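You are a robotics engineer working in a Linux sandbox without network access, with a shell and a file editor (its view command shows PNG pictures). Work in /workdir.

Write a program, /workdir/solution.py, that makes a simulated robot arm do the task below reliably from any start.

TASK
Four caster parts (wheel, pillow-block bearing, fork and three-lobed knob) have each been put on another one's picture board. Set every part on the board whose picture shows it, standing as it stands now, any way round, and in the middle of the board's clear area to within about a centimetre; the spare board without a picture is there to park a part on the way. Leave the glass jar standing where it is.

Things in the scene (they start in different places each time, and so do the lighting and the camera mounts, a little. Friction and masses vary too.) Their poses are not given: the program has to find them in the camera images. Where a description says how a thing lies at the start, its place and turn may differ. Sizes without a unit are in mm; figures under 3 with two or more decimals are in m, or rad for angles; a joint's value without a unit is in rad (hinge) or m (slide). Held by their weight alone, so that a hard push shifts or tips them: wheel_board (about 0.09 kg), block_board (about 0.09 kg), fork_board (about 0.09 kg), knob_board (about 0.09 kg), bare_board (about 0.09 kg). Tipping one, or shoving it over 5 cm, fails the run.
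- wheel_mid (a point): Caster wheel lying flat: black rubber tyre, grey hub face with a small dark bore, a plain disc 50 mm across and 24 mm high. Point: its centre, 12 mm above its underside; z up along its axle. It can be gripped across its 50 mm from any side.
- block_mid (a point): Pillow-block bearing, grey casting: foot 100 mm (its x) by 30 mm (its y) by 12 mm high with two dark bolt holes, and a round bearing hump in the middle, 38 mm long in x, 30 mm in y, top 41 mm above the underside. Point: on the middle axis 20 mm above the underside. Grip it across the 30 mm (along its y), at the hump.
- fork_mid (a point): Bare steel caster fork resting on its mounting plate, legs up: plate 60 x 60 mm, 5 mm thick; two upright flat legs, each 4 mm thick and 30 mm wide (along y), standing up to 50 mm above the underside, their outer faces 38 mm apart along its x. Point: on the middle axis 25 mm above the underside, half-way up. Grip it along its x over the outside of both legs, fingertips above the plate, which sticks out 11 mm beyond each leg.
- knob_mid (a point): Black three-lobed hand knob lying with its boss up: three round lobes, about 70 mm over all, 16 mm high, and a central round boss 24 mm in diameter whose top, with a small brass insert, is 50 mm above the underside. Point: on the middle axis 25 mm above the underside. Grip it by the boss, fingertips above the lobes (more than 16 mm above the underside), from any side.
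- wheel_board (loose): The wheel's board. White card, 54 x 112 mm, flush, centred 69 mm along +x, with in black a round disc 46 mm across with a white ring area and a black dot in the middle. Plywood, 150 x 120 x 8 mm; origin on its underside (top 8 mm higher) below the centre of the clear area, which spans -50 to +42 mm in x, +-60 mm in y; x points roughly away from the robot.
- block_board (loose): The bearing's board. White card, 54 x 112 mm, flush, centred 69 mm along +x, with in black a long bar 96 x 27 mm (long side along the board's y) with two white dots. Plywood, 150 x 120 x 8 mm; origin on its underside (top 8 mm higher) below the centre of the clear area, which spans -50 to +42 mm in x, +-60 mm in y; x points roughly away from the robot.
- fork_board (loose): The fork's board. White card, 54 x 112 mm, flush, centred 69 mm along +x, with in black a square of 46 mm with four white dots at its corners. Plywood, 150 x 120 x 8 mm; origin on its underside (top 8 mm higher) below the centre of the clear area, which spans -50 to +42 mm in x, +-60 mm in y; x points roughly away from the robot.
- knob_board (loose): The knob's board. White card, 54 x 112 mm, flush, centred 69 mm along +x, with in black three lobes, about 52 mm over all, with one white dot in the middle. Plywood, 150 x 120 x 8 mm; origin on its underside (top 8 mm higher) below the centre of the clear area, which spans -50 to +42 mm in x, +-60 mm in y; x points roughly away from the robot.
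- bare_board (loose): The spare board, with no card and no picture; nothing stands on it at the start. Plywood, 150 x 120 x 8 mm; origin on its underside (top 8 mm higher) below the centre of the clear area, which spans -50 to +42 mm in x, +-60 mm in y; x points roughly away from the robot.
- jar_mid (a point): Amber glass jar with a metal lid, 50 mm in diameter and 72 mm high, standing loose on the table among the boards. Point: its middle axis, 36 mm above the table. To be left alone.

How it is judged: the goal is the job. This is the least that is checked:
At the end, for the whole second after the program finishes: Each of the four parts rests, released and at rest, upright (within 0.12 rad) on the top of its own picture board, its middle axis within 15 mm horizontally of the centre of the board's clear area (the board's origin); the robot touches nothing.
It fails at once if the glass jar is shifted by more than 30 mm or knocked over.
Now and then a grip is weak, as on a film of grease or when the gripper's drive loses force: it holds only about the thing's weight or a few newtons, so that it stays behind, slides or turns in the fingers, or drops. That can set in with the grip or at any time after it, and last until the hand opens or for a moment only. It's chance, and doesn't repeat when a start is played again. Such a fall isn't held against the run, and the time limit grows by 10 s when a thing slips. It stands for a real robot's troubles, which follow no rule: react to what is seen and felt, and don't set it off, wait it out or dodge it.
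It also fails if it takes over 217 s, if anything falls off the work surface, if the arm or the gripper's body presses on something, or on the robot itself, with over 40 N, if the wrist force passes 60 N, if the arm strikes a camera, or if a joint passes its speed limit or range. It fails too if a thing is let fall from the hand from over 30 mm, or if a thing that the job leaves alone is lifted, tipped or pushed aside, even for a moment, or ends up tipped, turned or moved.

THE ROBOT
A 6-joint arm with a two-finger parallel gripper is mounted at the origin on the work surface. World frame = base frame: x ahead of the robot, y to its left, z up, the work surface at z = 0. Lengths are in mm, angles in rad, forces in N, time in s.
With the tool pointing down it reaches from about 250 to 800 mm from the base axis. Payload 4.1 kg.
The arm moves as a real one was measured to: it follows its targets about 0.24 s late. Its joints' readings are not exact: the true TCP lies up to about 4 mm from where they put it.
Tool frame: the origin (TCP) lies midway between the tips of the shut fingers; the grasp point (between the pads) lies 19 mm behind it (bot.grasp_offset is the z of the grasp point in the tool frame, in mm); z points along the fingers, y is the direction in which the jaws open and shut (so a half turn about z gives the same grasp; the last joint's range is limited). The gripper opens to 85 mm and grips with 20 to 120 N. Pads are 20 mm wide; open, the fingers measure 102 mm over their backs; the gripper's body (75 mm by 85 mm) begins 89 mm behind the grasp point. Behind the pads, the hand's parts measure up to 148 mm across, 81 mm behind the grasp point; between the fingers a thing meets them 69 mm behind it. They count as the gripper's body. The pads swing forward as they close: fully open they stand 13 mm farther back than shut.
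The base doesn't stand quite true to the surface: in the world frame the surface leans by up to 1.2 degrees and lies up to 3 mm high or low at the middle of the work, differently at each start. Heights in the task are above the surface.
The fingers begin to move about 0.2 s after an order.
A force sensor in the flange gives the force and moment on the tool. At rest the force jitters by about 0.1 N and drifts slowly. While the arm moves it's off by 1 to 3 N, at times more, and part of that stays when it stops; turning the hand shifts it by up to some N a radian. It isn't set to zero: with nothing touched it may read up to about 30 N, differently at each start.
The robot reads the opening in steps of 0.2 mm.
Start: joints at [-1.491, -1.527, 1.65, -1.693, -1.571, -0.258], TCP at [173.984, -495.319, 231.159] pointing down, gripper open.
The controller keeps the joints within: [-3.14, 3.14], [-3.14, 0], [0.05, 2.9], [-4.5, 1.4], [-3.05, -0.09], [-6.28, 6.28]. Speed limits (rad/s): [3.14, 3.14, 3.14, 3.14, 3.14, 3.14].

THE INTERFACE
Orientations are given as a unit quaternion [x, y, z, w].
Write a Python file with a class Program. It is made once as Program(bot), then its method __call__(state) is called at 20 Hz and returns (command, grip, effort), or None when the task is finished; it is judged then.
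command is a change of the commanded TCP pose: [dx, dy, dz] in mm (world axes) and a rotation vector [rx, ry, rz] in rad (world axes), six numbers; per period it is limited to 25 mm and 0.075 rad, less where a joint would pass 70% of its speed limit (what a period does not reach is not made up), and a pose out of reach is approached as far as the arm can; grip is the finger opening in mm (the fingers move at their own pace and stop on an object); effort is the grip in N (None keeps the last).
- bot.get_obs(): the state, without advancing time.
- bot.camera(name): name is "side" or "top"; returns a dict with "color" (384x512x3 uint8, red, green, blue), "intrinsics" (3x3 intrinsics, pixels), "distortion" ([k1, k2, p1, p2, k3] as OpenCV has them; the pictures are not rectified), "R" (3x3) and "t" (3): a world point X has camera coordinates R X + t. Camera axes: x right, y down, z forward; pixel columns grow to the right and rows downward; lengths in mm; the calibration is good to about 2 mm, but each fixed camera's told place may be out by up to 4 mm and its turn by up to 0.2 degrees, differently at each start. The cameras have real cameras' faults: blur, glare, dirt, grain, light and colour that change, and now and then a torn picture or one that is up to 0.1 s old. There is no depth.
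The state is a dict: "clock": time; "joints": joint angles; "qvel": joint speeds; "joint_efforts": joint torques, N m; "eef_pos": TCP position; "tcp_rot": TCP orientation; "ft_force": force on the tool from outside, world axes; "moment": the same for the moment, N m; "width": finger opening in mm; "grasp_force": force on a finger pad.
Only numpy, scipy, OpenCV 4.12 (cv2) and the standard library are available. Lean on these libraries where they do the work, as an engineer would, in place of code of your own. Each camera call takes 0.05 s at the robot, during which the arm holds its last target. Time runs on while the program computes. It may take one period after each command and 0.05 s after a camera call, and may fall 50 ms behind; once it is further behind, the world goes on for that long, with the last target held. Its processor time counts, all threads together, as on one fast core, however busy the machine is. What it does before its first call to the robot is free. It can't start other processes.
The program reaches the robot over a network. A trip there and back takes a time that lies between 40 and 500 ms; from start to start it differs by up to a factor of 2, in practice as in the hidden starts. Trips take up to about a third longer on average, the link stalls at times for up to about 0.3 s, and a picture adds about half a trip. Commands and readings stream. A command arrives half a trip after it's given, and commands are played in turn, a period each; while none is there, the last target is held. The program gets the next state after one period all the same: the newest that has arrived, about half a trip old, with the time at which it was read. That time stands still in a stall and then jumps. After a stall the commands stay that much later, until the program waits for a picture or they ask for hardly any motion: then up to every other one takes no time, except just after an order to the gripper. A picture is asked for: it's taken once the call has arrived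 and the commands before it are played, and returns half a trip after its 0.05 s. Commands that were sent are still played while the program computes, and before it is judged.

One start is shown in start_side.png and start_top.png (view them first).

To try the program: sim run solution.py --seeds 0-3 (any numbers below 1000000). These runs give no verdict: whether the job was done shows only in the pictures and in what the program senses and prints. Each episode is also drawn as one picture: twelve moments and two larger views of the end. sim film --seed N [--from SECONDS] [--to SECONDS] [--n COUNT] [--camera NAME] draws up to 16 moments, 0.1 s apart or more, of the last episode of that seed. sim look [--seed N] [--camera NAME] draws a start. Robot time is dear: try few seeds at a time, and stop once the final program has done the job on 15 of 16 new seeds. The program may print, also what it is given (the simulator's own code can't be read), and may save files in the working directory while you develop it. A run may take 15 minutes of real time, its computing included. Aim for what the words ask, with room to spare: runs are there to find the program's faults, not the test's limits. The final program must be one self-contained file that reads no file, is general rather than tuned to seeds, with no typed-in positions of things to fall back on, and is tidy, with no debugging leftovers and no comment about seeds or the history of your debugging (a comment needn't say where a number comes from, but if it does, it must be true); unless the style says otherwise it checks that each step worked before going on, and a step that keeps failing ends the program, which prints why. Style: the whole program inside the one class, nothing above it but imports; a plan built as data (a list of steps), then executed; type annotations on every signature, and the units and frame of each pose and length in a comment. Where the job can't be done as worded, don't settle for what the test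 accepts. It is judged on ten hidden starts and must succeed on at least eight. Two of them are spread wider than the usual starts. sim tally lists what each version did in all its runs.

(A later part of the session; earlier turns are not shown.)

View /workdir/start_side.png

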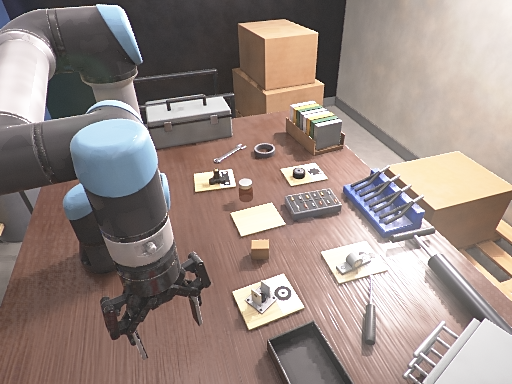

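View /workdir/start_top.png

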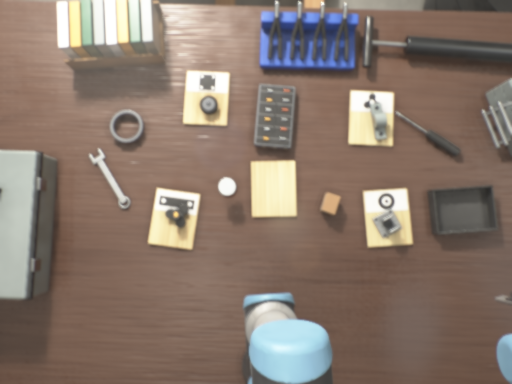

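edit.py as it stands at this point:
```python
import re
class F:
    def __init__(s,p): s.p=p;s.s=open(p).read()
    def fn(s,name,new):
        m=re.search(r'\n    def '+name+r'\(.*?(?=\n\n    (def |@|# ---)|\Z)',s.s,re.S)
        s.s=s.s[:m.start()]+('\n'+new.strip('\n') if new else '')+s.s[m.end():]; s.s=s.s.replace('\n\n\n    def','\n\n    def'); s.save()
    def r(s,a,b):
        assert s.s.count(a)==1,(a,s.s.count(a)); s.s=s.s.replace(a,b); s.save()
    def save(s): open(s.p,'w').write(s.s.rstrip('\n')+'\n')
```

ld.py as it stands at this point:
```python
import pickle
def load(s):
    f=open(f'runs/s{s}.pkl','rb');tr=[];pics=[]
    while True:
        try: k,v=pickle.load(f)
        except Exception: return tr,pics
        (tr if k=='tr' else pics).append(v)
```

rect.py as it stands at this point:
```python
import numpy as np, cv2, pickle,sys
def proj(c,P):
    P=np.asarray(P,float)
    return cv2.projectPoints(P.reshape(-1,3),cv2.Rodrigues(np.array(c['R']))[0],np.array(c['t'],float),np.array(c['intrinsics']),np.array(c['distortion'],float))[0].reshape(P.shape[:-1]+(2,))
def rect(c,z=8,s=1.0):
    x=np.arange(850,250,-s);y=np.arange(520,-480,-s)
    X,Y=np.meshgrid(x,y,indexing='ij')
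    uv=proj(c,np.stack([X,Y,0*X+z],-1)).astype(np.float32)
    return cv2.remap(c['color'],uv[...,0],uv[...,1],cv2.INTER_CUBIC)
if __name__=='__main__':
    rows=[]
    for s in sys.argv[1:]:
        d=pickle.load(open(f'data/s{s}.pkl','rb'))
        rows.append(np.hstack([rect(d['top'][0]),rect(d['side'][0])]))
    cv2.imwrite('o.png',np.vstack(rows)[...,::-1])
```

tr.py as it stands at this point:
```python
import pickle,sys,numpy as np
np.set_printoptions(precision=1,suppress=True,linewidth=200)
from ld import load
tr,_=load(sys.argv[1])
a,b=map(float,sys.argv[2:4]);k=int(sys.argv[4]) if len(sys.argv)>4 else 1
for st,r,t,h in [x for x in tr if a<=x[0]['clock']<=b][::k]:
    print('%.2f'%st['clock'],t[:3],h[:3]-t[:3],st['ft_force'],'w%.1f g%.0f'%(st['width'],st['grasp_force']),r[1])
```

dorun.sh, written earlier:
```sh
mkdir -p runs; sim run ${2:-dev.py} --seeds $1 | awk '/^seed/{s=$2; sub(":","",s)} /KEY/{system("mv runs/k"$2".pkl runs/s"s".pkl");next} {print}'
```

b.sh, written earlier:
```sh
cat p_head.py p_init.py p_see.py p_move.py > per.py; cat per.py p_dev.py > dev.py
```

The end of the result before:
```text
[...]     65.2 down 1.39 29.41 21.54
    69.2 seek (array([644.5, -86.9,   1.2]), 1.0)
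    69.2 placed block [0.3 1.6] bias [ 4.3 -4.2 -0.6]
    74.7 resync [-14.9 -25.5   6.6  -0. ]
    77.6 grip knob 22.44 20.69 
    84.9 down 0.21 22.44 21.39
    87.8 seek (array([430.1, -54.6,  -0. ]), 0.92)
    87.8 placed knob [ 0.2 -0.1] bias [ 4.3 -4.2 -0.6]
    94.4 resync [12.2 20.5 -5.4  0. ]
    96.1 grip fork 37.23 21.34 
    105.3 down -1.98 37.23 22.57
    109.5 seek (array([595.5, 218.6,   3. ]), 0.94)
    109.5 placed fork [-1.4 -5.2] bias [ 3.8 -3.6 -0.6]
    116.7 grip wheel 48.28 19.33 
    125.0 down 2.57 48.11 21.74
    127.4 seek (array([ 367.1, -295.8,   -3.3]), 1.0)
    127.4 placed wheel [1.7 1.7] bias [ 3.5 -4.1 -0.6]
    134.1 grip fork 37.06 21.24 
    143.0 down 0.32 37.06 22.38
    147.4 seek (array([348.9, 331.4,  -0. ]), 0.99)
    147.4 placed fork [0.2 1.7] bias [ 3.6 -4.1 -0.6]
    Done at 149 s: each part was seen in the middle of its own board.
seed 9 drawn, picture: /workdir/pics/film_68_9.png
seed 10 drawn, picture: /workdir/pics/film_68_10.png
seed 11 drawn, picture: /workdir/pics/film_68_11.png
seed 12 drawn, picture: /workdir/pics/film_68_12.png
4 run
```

```bash
cd /workdir; python3 - <<'E'
from edit import F
f=F('p_move.py')
f.fn('follow','''
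    def follow(self, path: np.ndarray, speed: float) -> Script:
        """Moves along a path of hands (n x 4) at up to speed (mm/s), with a ramp at either end."""
        strides = np.linalg.norm(np.diff(path[:, :3], axis=0), axis=1)
        swings, twists = np.diff(np.arctan2(path[:, 1], path[:, 0])), np.diff(path[:, 3])
        turns = np.abs([swings, twists, (twists - swings) / 1.3]).max(0)
        times = np.r_[0, np.cumsum(np.maximum(strides / speed, turns / self.TURN_SPEED) + 1e-6)]
        ramp = min(np.sqrt(strides.sum() / self.ACCELERATION), self.RAMP)
        paces = np.convolve(*(np.ones(int(t / self.PERIOD) + 1) for t in (max(times[-1], ramp), ramp)))
        for moment in np.cumsum(paces) / paces.sum() * times[-1]:
            yield self.order(np.array([np.interp(moment, times, values) for values in path.T]))
''')
f.fn('hand_over','''
    def hand_over(self, pose: np.ndarray, z: float, turn: float | None = None) -> np.ndarray:
        """The hand that puts the TCP z mm above a pose seen by the cameras, the jaws along its yaw.

        Of the yaws that do, it has the one that is about turn (rad) from the present one, or else the
        one nearest the middle of the wrist's range.
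        """
        neutral = np.arctan2(pose[1], pose[0]) + self.wrist
        yaws = neutral + self.wrap(pose[2] - neutral, np.pi) + np.pi * np.array([0, -1, 1])
        choice = 0 if turn is None else np.argmin(np.abs(np.abs(yaws - self.target[3]) - turn) + 0.1 * np.abs(yaws - neutral))
        return np.r_[np.r_[pose[:2], z] + self.bias, yaws[choice]]
''')
f.r('''        over = self.hand_over(self.roomiest(step.board.pose, name), self.CLEAR + hold.height)
''','''        turn = 0.0 if self.evidence else np.pi  # a half turn shows the arm's offset in both x and y
        over = self.hand_over(self.roomiest(step.board.pose, name), self.CLEAR + hold.height, turn)
''')
f=F('p_init.py')
f.r("800.0, 350.0, 150.0","490.0, 300.0, 130.0\n    RAMP = 0.5")
f.r("ACCELERATION = 1250.0","ACCELERATION = 700.0")
E
bash b.sh; bash dorun.sh 2-6,8,13,14 | tee o.txt | grep -v -e seek -e drawn
```

```text
seed 2: ran (111.49 s, 6.67 s of it while the program computed)
  peaks (forces smoothed over 0.04 s; joint_speed as a share of its limit): {'wrist_N': 21.87, 'joint_speed': 0.5}
  printed:
    0.0 survey [-0.1  0.9 -0.9] 5.08 0.45 [[0.7]]
    13.6 probe -2.19
    18.5 grip fork 37.06 21.13 
    28.0 down 1.35 37.06 22.24
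    31.8 placed fork [4.1 3. ] bias [-3.4 -1.7 -2.2]
    39.3 grip block 28.73 21.41 tight
    46.7 down -0.67 28.73 22.43
    50.5 placed block [-0.5  2.8] bias [-2.4 -1.9 -2.2]
    57.6 grip knob 22.44 20.63 
    64.6 down -0.61 22.44 21.54
    68.6 placed knob [-0.7 -0.7] bias [-2.2 -1.9 -2.2]
    75.8 grip wheel 48.28 19.62 
    83.7 down -0.26 48.28 21.77
    87.8 placed wheel [-0.6  2.4] bias [-2.  -1.9 -2.2]
    93.7 grip fork 37.06 21.04 
    104.2 down 2.55 37.06 21.96
    108.2 placed fork [-1.5 -3.2] bias [-1.9 -1.8 -2.2]
    Done at 110 s: each part was seen in the middle of its own board.
seed 3: ran (121.17 s, 7.04 s of it while the program computed)
  peaks (forces smoothed over 0.04 s; joint_speed as a share of its limit): {'wrist_N': 20.52, 'joint_speed': 0.48}
  printed:
    0.0 survey [-0.5 -0.2 -0.7] 6.77 0.7 [[0.9]]
    13.9 probe -2.17
    19.3 grip block 29.07 21.07 
    27.7 down 1.08 29.07 21.41
    31.1 placed block [-1.5 -6.8] bias [ 2.3  2.9 -2.2]
    36.4 grip knob 22.44 20.79 
    42.6 down 2.61 22.44 21.59
    45.7 placed knob [ 1.1 -2. ] bias [ 1.7  3.1 -2.2]
    51.7 grip block 29.41 20.11 
    61.3 down -2.47 29.41 20.8
    64.1 placed block [1.9 1.7] bias [ 1.   3.4 -2.2]
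    70.6 grip fork 37.06 21.91 
    79.2 down 0.34 37.06 22.47
    82.4 placed fork [-0.   0.3] bias [ 0.9  3.4 -2.2]
    89.3 grip wheel 48.28 20.53 
    97.5 down -1.34 48.28 21.79
    101.4 placed wheel [-1.1 -1.7] bias [ 1.3  3.3 -2.2]
    107.3 grip fork 37.06 22.38 
    114.3 down 2.41 37.06 23.17
    118.3 placed fork [0.7 0.2] bias [ 1.3  3.2 -2.2]
    Done at 120 s: each part was seen in the middle of its own board.
seed 4: ran (123.25 s, 7.24 s of it while the program computed)
  peaks (forces smoothed over 0.04 s; joint_speed as a share of its limit): {'wrist_N': 20.7, 'joint_speed': 0.42}
  printed:
    0.0 survey [ 0.3 -0.3  0.5] 6.66 0.59 [[0.3]]
    13.3 probe 0.68
    18.6 grip block 29.07 20.73 
    26.8 down -1.09 29.07 21.74
    30.9 placed block [-3.9 -3.8] bias [3.  0.9 0.7]
    36.8 grip knob 22.44 21.04 
    44.3 down 1.91 22.61 19.67
    47.0 placed knob [0.8 0.2] bias [2.7 1.1 0.7]
    53.7 grip block 29.07 20.82 
    61.5 down 0.33 29.07 21.57
    65.8 placed block [-1.3  1.3] bias [3.1 1.  0.7]
    71.5 grip fork 37.23 21.17 
    79.1 down -0.8 37.23 21.96
    83.1 placed fork [-0.6  0.4] bias [3.2 0.7 0.7]
    89.8 grip wheel 48.28 19.34 
    97.4 down -0.16 48.11 21.8
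    101.3 placed wheel [-0.7  2.4] bias [3.3 0.5 0.7]
    107.9 grip fork 37.06 21.58 
    116.6 down 2.07 37.06 22.42
    120.5 placed fork [-0.6 -0.3] bias [3.4 0.5 0.7]
    Done at 122 s: each part was seen in the middle of its own board.
seed 5: ran (124.02 s, 6.57 s of it while the program computed)
  peaks (forces smoothed over 0.04 s; joint_speed as a share of its limit): {'wrist_N': 16.28, 'joint_speed': 0.56}
  printed:
    0.0 survey [-0.2  1.6 -0.2] 3.88 0.51 [[0.4]]
    13.8 probe -2.43
    19.3 grip block 29.07 21.25 
    28.5 down -1.31 29.07 22.08
    32.5 placed block [-4.3 -3.5] bias [ 4.  -0.3 -2.4]
    38.9 grip fork 37.23 21.46 
    48.0 down 0.9 37.23 22.54
    51.7 placed fork [2.9 2.4] bias [ 3.1  0.4 -2.4]
    58.5 grip block 29.07 21.23 
    66.5 down 10.02 28.9 20.57
    70.2 placed block [-0.9  0.9] bias [ 3.3  0.2 -2.4]
    75.9 grip wheel 48.11 20.96 
    83.0 down 2.27 47.77 25.28
    87.1 placed wheel [-0.4 -3.4] bias [ 3.6  0.1 -2.4]
    93.4 grip knob 22.44 21.25 
    100.8 down 1.34 22.44 22.21
    105.1 placed knob [0.1 3.8] bias [ 4.1 -1.1 -2.4]
    111.8 grip wheel 48.11 20.15 
    117.6 down -0.05 48.11 21.79
    121.5 placed wheel [0.5 1. ] bias [ 4.  -1.  -2.4]
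    Done at 123 s: each part was seen in the middle of its own board.
seed 6: ran (143.75 s, 7.28 s of it while the program computed)
  peaks (forces smoothed over 0.04 s; joint_speed as a share of its limit): {'wrist_N': 24.09, 'joint_speed': 0.53}
  printed:
    0.0 survey [0.8 0.5 0.5] 4.09 0.68 [[0.3]]
    13.8 probe 1.39
    19.3 grip block 29.24 20.35 
    29.2 down 0.83 29.24 20.91
    33.3 placed block [0.6 2.4] bias [-0.3 -2.1  1.4]
    40.7 grip knob 22.44 20.47 
    49.8 down -0.02 22.44 21.01
    53.8 placed knob [-2. -1.] bias [ 0.5 -1.4  1.4]
    60.3 grip block 29.75 4.73 
    At 60 s the grip on the block is weak.
    63.4 placed block [  39.8 -239.4] bias [ 0.5 -1.4  1.4]
    69.9 grip block 29.07 20.16 
    80.4 down 0.12 29.07 21.2
    83.8 placed block [-0.3 -3.7] bias [ 0.9 -1.   1.4]
    91.1 grip fork 37.06 21.65 
    101.1 down 3.04 37.06 21.04
    105.3 placed fork [0.4 1.9] bias [ 0.8 -1.7  1.4]
    112.2 grip wheel 47.94 20.96 
    118.8 down 2.77 47.6 24.36
    122.9 placed wheel [-1.3 -2. ] bias [ 1.1 -1.5  1.4]
    129.0 grip fork 37.06 20.7 
    137.1 down -1.99 37.23 21.8
    140.5 placed fork [0.6 0.4] bias [ 1.  -1.6  1.4]
    Done at 142 s: each part was seen in the middle of its own board.
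seed 8: ran (122.62 s, 6.7 s of it while the program computed)
  peaks (forces smoothed over 0.04 s; joint_speed as a share of its limit): {'wrist_N': 25.19, 'joint_speed': 0.5}
  printed:
    0.0 survey [-0.2  0.   0.2] 6.08 0.67 [[0.8]]
    13.9 probe -0.14
    19.4 grip block 29.07 21.31 
    29.1 down 1.15 29.07 21.86
    32.3 placed block [-1.3 -3.1] bias [ 1.3  1.3 -0.1]
    37.9 grip fork 37.06 21.49 
    45.3 down -1.1 37.06 22.44
    48.4 placed fork [ 1.3 -1.1] bias [ 0.8  1.7 -0.1]
    54.5 grip block 29.07 20.58 
    63.4 down 0.55 29.07 21.59
    66.1 placed block [-0.1  1.9] bias [ 0.8  1.7 -0.1]
    73.0 grip wheel 48.28 19.67 
    80.9 down 0.91 48.11 21.58
    84.8 placed wheel [-1.   2.6] bias [ 1.   1.6 -0.1]
    91.6 grip knob 22.44 21.06 
    99.2 down 1.19 22.44 22.01
    103.0 placed knob [-0.8 -0.3] bias [ 1.2  1.5 -0.1]
    109.2 grip wheel 48.28 19.52 
    115.5 down -1.1 48.11 21.36
    119.7 placed wheel [-0.5 -1.6] bias [ 1.3  1.5 -0.1]
    Done at 121 s: each part was seen in the middle of its own board.
seed 13: ran (107.68 s, 6.58 s of it while the program computed)
  peaks (forces smoothed over 0.04 s; joint_speed as a share of its limit): {'wrist_N': 21.04, 'joint_speed': 0.47}
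  printed:
    0.0 survey [-0.1  0.5  0.7] 2.04 1.01 [[1.]]
    13.4 probe 0.12
    18.9 grip block 29.07 21.1 
    28.9 down 1.8 29.07 21.55
    31.4 placed block [-2.6 -0.1] bias [ 2.2 -1.5  0.1]
    38.3 grip fork 37.23 20.89 
    46.9 down 1.24 37.23 21.91
    50.8 placed fork [1.5 3.1] bias [ 1.6 -1.2  0.1]
    57.8 grip wheel 48.28 19.46 
    64.2 down -1.31 48.11 21.9
    68.2 placed wheel [-1.5  0. ] bias [ 2.1 -1.7  0.1]
    74.2 grip knob 22.44 21.09 
    83.9 down 0.99 22.44 21.94
    87.5 placed knob [-1.7 -3.8] bias [ 2.5 -1.9  0.1]
    92.9 grip block 29.24 20.34 
    101.5 down -0.85 29.24 21.16
    104.7 placed block [0.9 1.1] bias [ 2.3 -1.8  0.1]
    Done at 106 s: each part was seen in the middle of its own board.
seed 14: ran (106.22 s, 6.48 s of it while the program computed)
  peaks (forces smoothed over 0.04 s; joint_speed as a share of its limit): {'wrist_N': 17.38, 'joint_speed': 0.54}
  printed:
    0.0 survey [-0.5 -0.6 -0.5] 5.11 0.36 [[1.2]]
    13.1 probe 0.03
    18.1 grip block 29.07 21.0 
    27.1 down 0.52 29.07 21.66
    31.0 placed block [-5.2  4.1] bias [ 4.2 -0.1  0. ]
    37.7 grip fork 37.06 21.73 
    47.8 down 0.39 37.06 22.46
    50.4 placed fork [0.6 1.2] bias [ 3.7 -0.6  0. ]
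    56.4 grip wheel 48.11 20.79 
    64.4 down -0.09 48.11 21.71
    68.3 placed wheel [-1.2 -3.2] bias [ 3.9 -0.5  0. ]
    74.7 grip knob 22.44 20.9 
    82.2 down 0.31 22.44 21.69
    86.0 placed knob [0.7 5.9] bias [ 3.8 -0.5  0. ]
    92.2 grip block 29.24 20.56 
    99.5 down 0.24 29.24 21.37
    103.4 placed block [-3.2 -0.5] bias [ 4.3 -0.3  0. ]
    Done at 105 s: each part was seen in the middle of its own board.
8 run
```

```bash
cd /workdir; cat dev.py > exp.py; cat >> exp.py <<'E'
    dropped=()
    def follow(s,path,speed):
        g=list(range(0))
        for k,o in enumerate(super().follow(path,speed)):
            if speed==s.CARRY_SPEED and s.cur not in s.dropped and len(s.dropped)<3 and np.linalg.norm(s.target[:2]-path[33,:2])<15:
                s.dropped+=(s.cur,);s.opening=s.GRIPS[s.cur].width+3;s.kk=k;s.log('DROP',s.cur,s.target)
            if s.opening>0 and speed==s.CARRY_SPEED and k>s.kk+5: s.opening=0.
            yield o
    def pick(s,step):
        s.cur=step.part
        return (yield from super().pick(step))
E
bash dorun.sh 8,13 exp.py
```

```text
seed 8: ran (122.4 s, 7.41 s of it while the program computed)
  peaks (forces smoothed over 0.04 s; joint_speed as a share of its limit): {'wrist_N': 20.28, 'joint_speed': 0.52}
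  printed:
    0.0 survey [-0.2  0.   0.2] 6.08 0.67 [[0.8]]
    13.9 probe -0.15
    19.5 grip block 29.07 21.31 
    21.4 DROP block [ 515.  -110.6  101.8   -2.2]
    22.3 LOST block 15.81 0.0 [478.6 -46.5 102.2  -2.7]
    At 22 s the block slipped out on the way.
    24.7 seek (array([500.7, -88.2,   2.5]), 1.0) (array([502.2, -91.2,   2.4]), 1.0)
    24.7 placed block [ 52.  -83.1] bias [ 0.   0.  -0.2]
    30.4 grip fork 37.06 21.54 
    32.7 DROP fork [ 539.3 -255.3  107.8   -1.5]
    33.6 LOST fork 23.8 0.0 [ 577.  -237.8  107.9   -0.9]
    At 34 s the fork slipped out on the way.
    36.8 seek (array([ 568. , -262.7,    1.7]), 0.99) (array([ 568.4, -263. ,    1.7]), 0.99)
    36.8 placed fork [-53.6 -78.6] bias [ 0.   0.  -0.2]
    43.1 grip block 28.73 21.71 tight
    50.2 down -0.03 28.73 21.27
    53.9 seek (array([ 426.7, -277.4,    1.6]), 0.99)
    53.9 placed block [-0.2  2.4] bias [ 0.3 -1.3 -0.2]
    59.8 grip fork 39.78 20.21 
    66.8 down -0.77 39.78 18.86
    70.5 seek (array([ 618.1, -186.4,    3. ]), 0.98)
    70.5 placed fork [-3.8 -2.3] bias [ 1.3 -0.1 -0.2]
    77.4 grip wheel 48.28 19.61 
    79.4 DROP wheel [310.8 103.4  96.8   0. ]
    80.2 LOST wheel 35.87 0.0 [395.3  32.7  98.    0. ]
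    At 80 s the wheel slipped out on the way.
    83.9 seek (array([344.9,  63.4,  -0.1]), 0.77) (array([330.2,  84.2,   0.1]), 0.96)
    83.9 placed wheel [-118.5   89.3] bias [ 1.3 -0.1 -0.2]
    90.6 grip knob 22.44 21.13 
    98.3 down 1.16 22.44 22.11
    102.1 seek (array([430.2, 267.9,   1.7]), 1.0)
    102.1 placed knob [-0.8 -0.2] bias [ 1.6  0.  -0.2]
    108.7 grip wheel 47.94 18.62 
    115.3 down -1.82 47.77 21.9
    119.5 seek (array([615.7, 141.1,  -0.2]), 1.0)
    119.5 placed wheel [-0.4 -3.2] bias [ 1.5  0.  -0.2]
    Done at 121 s: each part was seen in the middle of its own board.
seed 13: ran (71.05 s, 8.44 s of it while the program computed)
  peaks (forces smoothed over 0.04 s; joint_speed as a share of its limit): {'wrist_N': 22.39, 'joint_speed': 0.33}
  printed:
    0.0 survey [-0.1  0.5  0.7] 2.04 1.01 [[1.]]
    13.2 probe 0.13
    18.6 grip block 29.07 21.09 
    20.6 DROP block [ 450.8 -258.4  102.1   -2.2]
    21.4 LOST block 14.62 0.0 [ 382.  -279.6  102.4   -2.8]
    At 21 s the block slipped out on the way.
    23.7 seek (array([ 370.7, -241.8,    1.4]), 0.0) (array([ 488.5, -240.7,    2.1]), 0.88)
    23.7 placed block [144.1  49.1] bias [0.  0.  0.1]
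    29.7 grip block 40.12 19.74 
    At 30 s the fingers shut to 40 mm on the block, not to 30.
    32.5 seek (array([ 481.2, -243.6,    2. ]), 0.73) (array([ 479.4, -242.3,    2. ]), 0.74)
    32.5 placed block [136.9  46.4] bias [0.  0.  0.1]
    38.5 grip block 42.16 18.96 
    At 39 s the fingers shut to 42 mm on the block, not to 30.
    41.4 seek (array([ 476.3, -243.6,    2. ]), 0.71) (array([ 474.1, -244. ,    2.1]), 0.74)
    41.4 placed block [132.3  46.3] bias [0.  0.  0.1]
    47.4 grip block 41.65 20.01 
    At 47 s the fingers shut to 42 mm on the block, not to 30.
    50.2 seek (array([ 471.5, -246.8,    2. ]), 0.75) (array([ 471. , -246.4,    2. ]), 0.74)
    50.2 placed block [127.6  43. ] bias [0.  0.  0.1]
    55.9 grip block 41.65 20.99 
    At 56 s the fingers shut to 42 mm on the block, not to 30.
    58.6 seek (array([ 462.9, -252.8,    2. ]), 0.81) (array([ 464.5, -250.2,    2. ]), 0.78)
    58.6 placed block [118.8  36.9] bias [0.  0.  0.1]
    64.8 grip block 40.8 19.82 
    At 65 s the fingers shut to 41 mm on the block, not to 30.
    67.5 seek (array([ 457.4, -255.7,    1.5]), 0.65) (array([ 458. , -250.6,    2. ]), 0.7) (array([ 264.3, -253.5,    1.4]), 0.0)
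    67.5 placed block [118.1  42.3] bias [0.  0.  0.1]
    Stopped at 70 s: the block is still not in its place after 6 tries
seed 8 drawn, picture: /workdir/pics/film_78_8.png
seed 13 drawn, picture: /workdir/pics/film_78_13.png
2 run
```

```bash
cd /workdir; cat > lk.py <<'E'
import sys,cv2,numpy as np
from ld import load
from rect import proj
tr,pics=load(sys.argv[1]);rows=[]
for a in sys.argv[2:]:
    t,x,y=map(float,a.split(','));r=[]
    for n in('top','side'):
        c=min([p for p in pics if p[1]==n],key=lambda p:abs(p[0]-t))[2];uv=proj(c,[x,y,20])
        r.append(cv2.resize(cv2.getRectSubPix(c['color'],(80,80),tuple(np.round(uv)+.5)),None,fx=5,fy=5,interpolation=cv2.INTER_CUBIC))
    rows.append(np.vstack(r))
cv2.imwrite('o.png',np.hstack(rows)[...,::-1])
E
python3 lk.py 13 23.7,480,-245 41.4,480,-245; mv o.png o1.png; python3 lk.py 8 24.7,500,-88 36.8,568,-262 70.5,618,-186 83.9,330,84; cp runs/s13.pkl runs/s9013.pkl; cp runs/s8.pkl runs/s9008.pkl
```

View /workdir/o1.png

View /workdir/o.png

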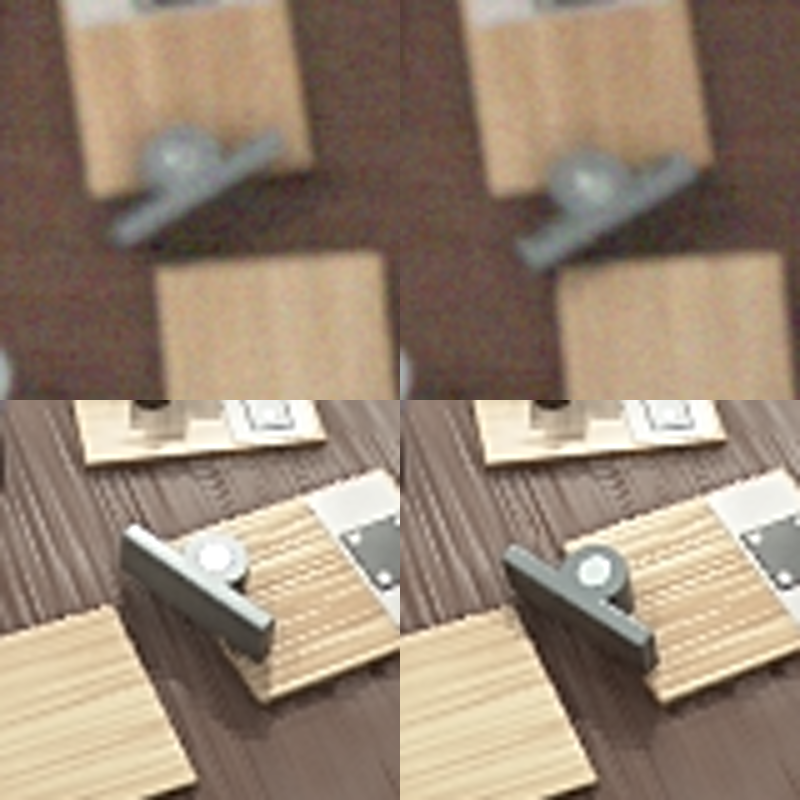

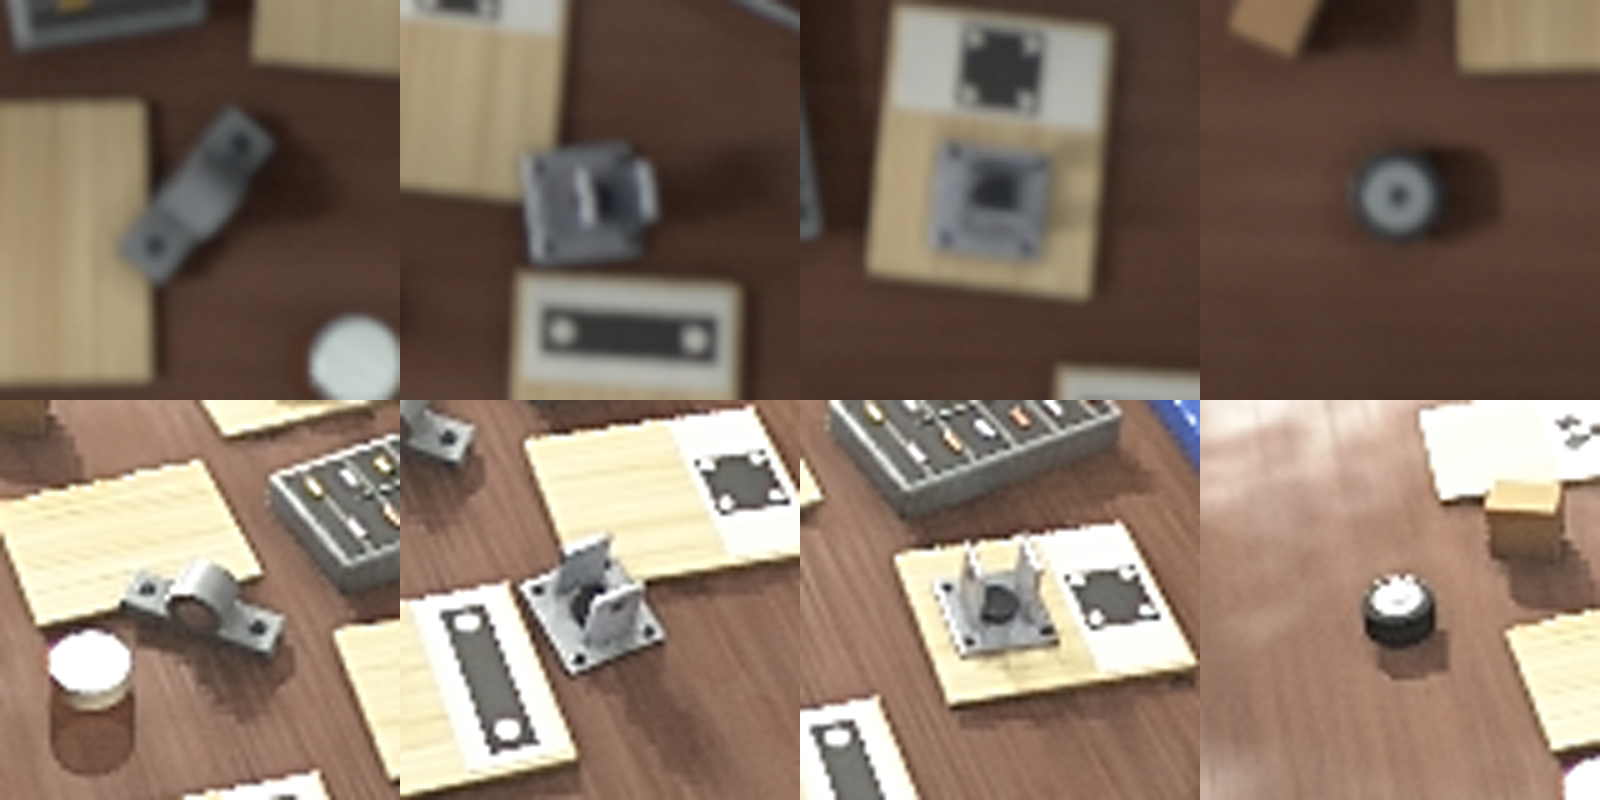

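```bash
cd /workdir; cat > fn.py <<'E'
import numpy as np,sys
from ld import load
for s in sys.argv[1:]:
    tr,_=load(s);z=np.array([t[2][2] for t in tr]);f=np.array([t[0]['ft_force'][2] for t in tr]);w=np.array([t[0]['width'] for t in tr]);dz=np.diff(z)
    out=[]
    for k in np.where((dz[1:]>1.5)&(dz[:-1]<=0)&(z[1:-1]<70))[0]+1:
        if dz[k+1]>0: continue
        j=k
        while not(np.all(np.abs(dz[j-4:j])<1e-6) and z[j]>z[k]+3) and j>5: j-=1
        r=np.median(f[j-4:j]);out.append('%.1f/%.0f'%(np.abs(f[j:max(k-6,j+1)]-r).max(),(f[k:k+15]-r).max()))
    print(s,out)
E
python3 fn.py 2 3 4 5 6 9 10 11 12 14; python3 tr.py 5 64.4 67.2 3
```

```text
2 ['0.4/22', '0.4/18', '0.4/24', '0.3/23', '0.3/19', '0.5/22']
3 ['0.4/20', '0.5/8', '0.6/16', '0.5/19', '0.5/12', '0.3/16', '0.5/14']
4 ['0.5/21', '0.5/20', '0.4/3', '0.5/18', '0.4/18', '0.3/18', '0.5/16']
5 ['0.4/16', '0.6/18', '0.6/16', '0.3/4', '0.5/17', '0.5/15', '0.6/16']
6 ['0.4/21', '0.5/21', '0.4/19', '0.4/23', '0.4/4', '0.4/19', '0.6/25']
9 ['0.7/18', '0.9/14', '0.5/14', '0.5/16', '0.4/17', '0.6/17']
10 ['0.4/20', '0.4/15', '1.7/1', '0.5/16', '0.6/15', '0.5/14', '0.5/14', '0.5/19']
11 ['0.7/17', '0.5/17', '0.5/11', '0.4/12', '0.7/14', '0.4/15', '0.5/14']
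12 ['0.7/20', '0.4/21', '0.6/14', '0.3/18', '0.4/16', '0.8/18', '0.4/15', '0.8/17']
14 ['0.4/17', '0.4/15', '0.6/16', '0.5/16', '0.6/17', '0.6/18']
64.40 [429.9  19.8  34.2] [-0.1  0.   2.2] [  2.1 -14.1  -3.5] w29.1 g21 0.0
64.55 [429.9  19.8  33.3] [-0.1  0.   2.2] [  2.1 -13.9  -3.2] w29.1 g21 0.0
64.70 [429.9  19.8  32.5] [-0.2  0.   2.2] [  1.9 -14.1  -3.4] w29.1 g21 0.0
64.84 [429.9  19.8  31.7] [-0.2  0.   2.2] [  2.1 -14.1  -3.3] w29.1 g21 0.0
65.00 [429.9  19.8  30.8] [-0.2  0.   2.2] [  1.9 -13.9  -3.1] w29.1 g21 0.0
65.15 [429.9  19.8  30. ] [-0.2  0.   2.2] [  2.2 -14.1  -3.1] w29.1 g21 0.0
65.28 [429.9  19.8  29.2] [-0.2  0.   2.2] [  2.3 -14.1  -3.4] w29.1 g21 0.0
65.45 [429.9  19.8  28.3] [-0.2  0.   2.2] [  2.4 -14.3  -3.5] w29.1 g21 0.0
65.60 [429.9  19.8  27.5] [-0.2  0.   2.2] [  2.1 -13.8  -3.3] w29.1 g21 0.0
65.75 [429.9  19.8  26.7] [-0.2  0.   2.2] [  1.8 -14.   -3.4] w29.1 g21 0.0
65.89 [429.9  19.8  25.8] [-0.2  0.   2.2] [  2.2 -13.8  -3.1] w29.1 g21 0.0
66.05 [429.9  19.8  25. ] [-0.2  0.   2.2] [  2.1 -14.1  -3.4] w29.1 g21 0.0
66.18 [429.9  19.8  24.2] [-0.2  0.   2.2] [  2.2 -14.1  -3.4] w29.1 g21 0.0
66.35 [429.9  19.8  27.6] [-0.  0. -2.] [  2.  -14.1   0.2] w28.9 g20 0.0
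66.50 [429.9  19.8  25.9] [-0. -0. -1.] [  0.9 -14.    0.8] w28.9 g21 52
66.64 [429.9  19.8  25.9] [-0.1  0.  -0.8] [  2.2 -14.1  -2.7] w28.9 g20 52
66.80 [429.9  19.8  25.9] [-0.1  0.  -0.2] [  2.2 -14.1  -3. ] w28.9 g20 52
66.94 [429.9  19.8  25.9] [-0. -0. -0.] [  2.1 -14.1  -1.7] w44.7 g0 52
67.10 [429.9  19.8  33.9] [-0.  0. -8.] [  2.  -14.   -1.8] w52.0 g0 52
```

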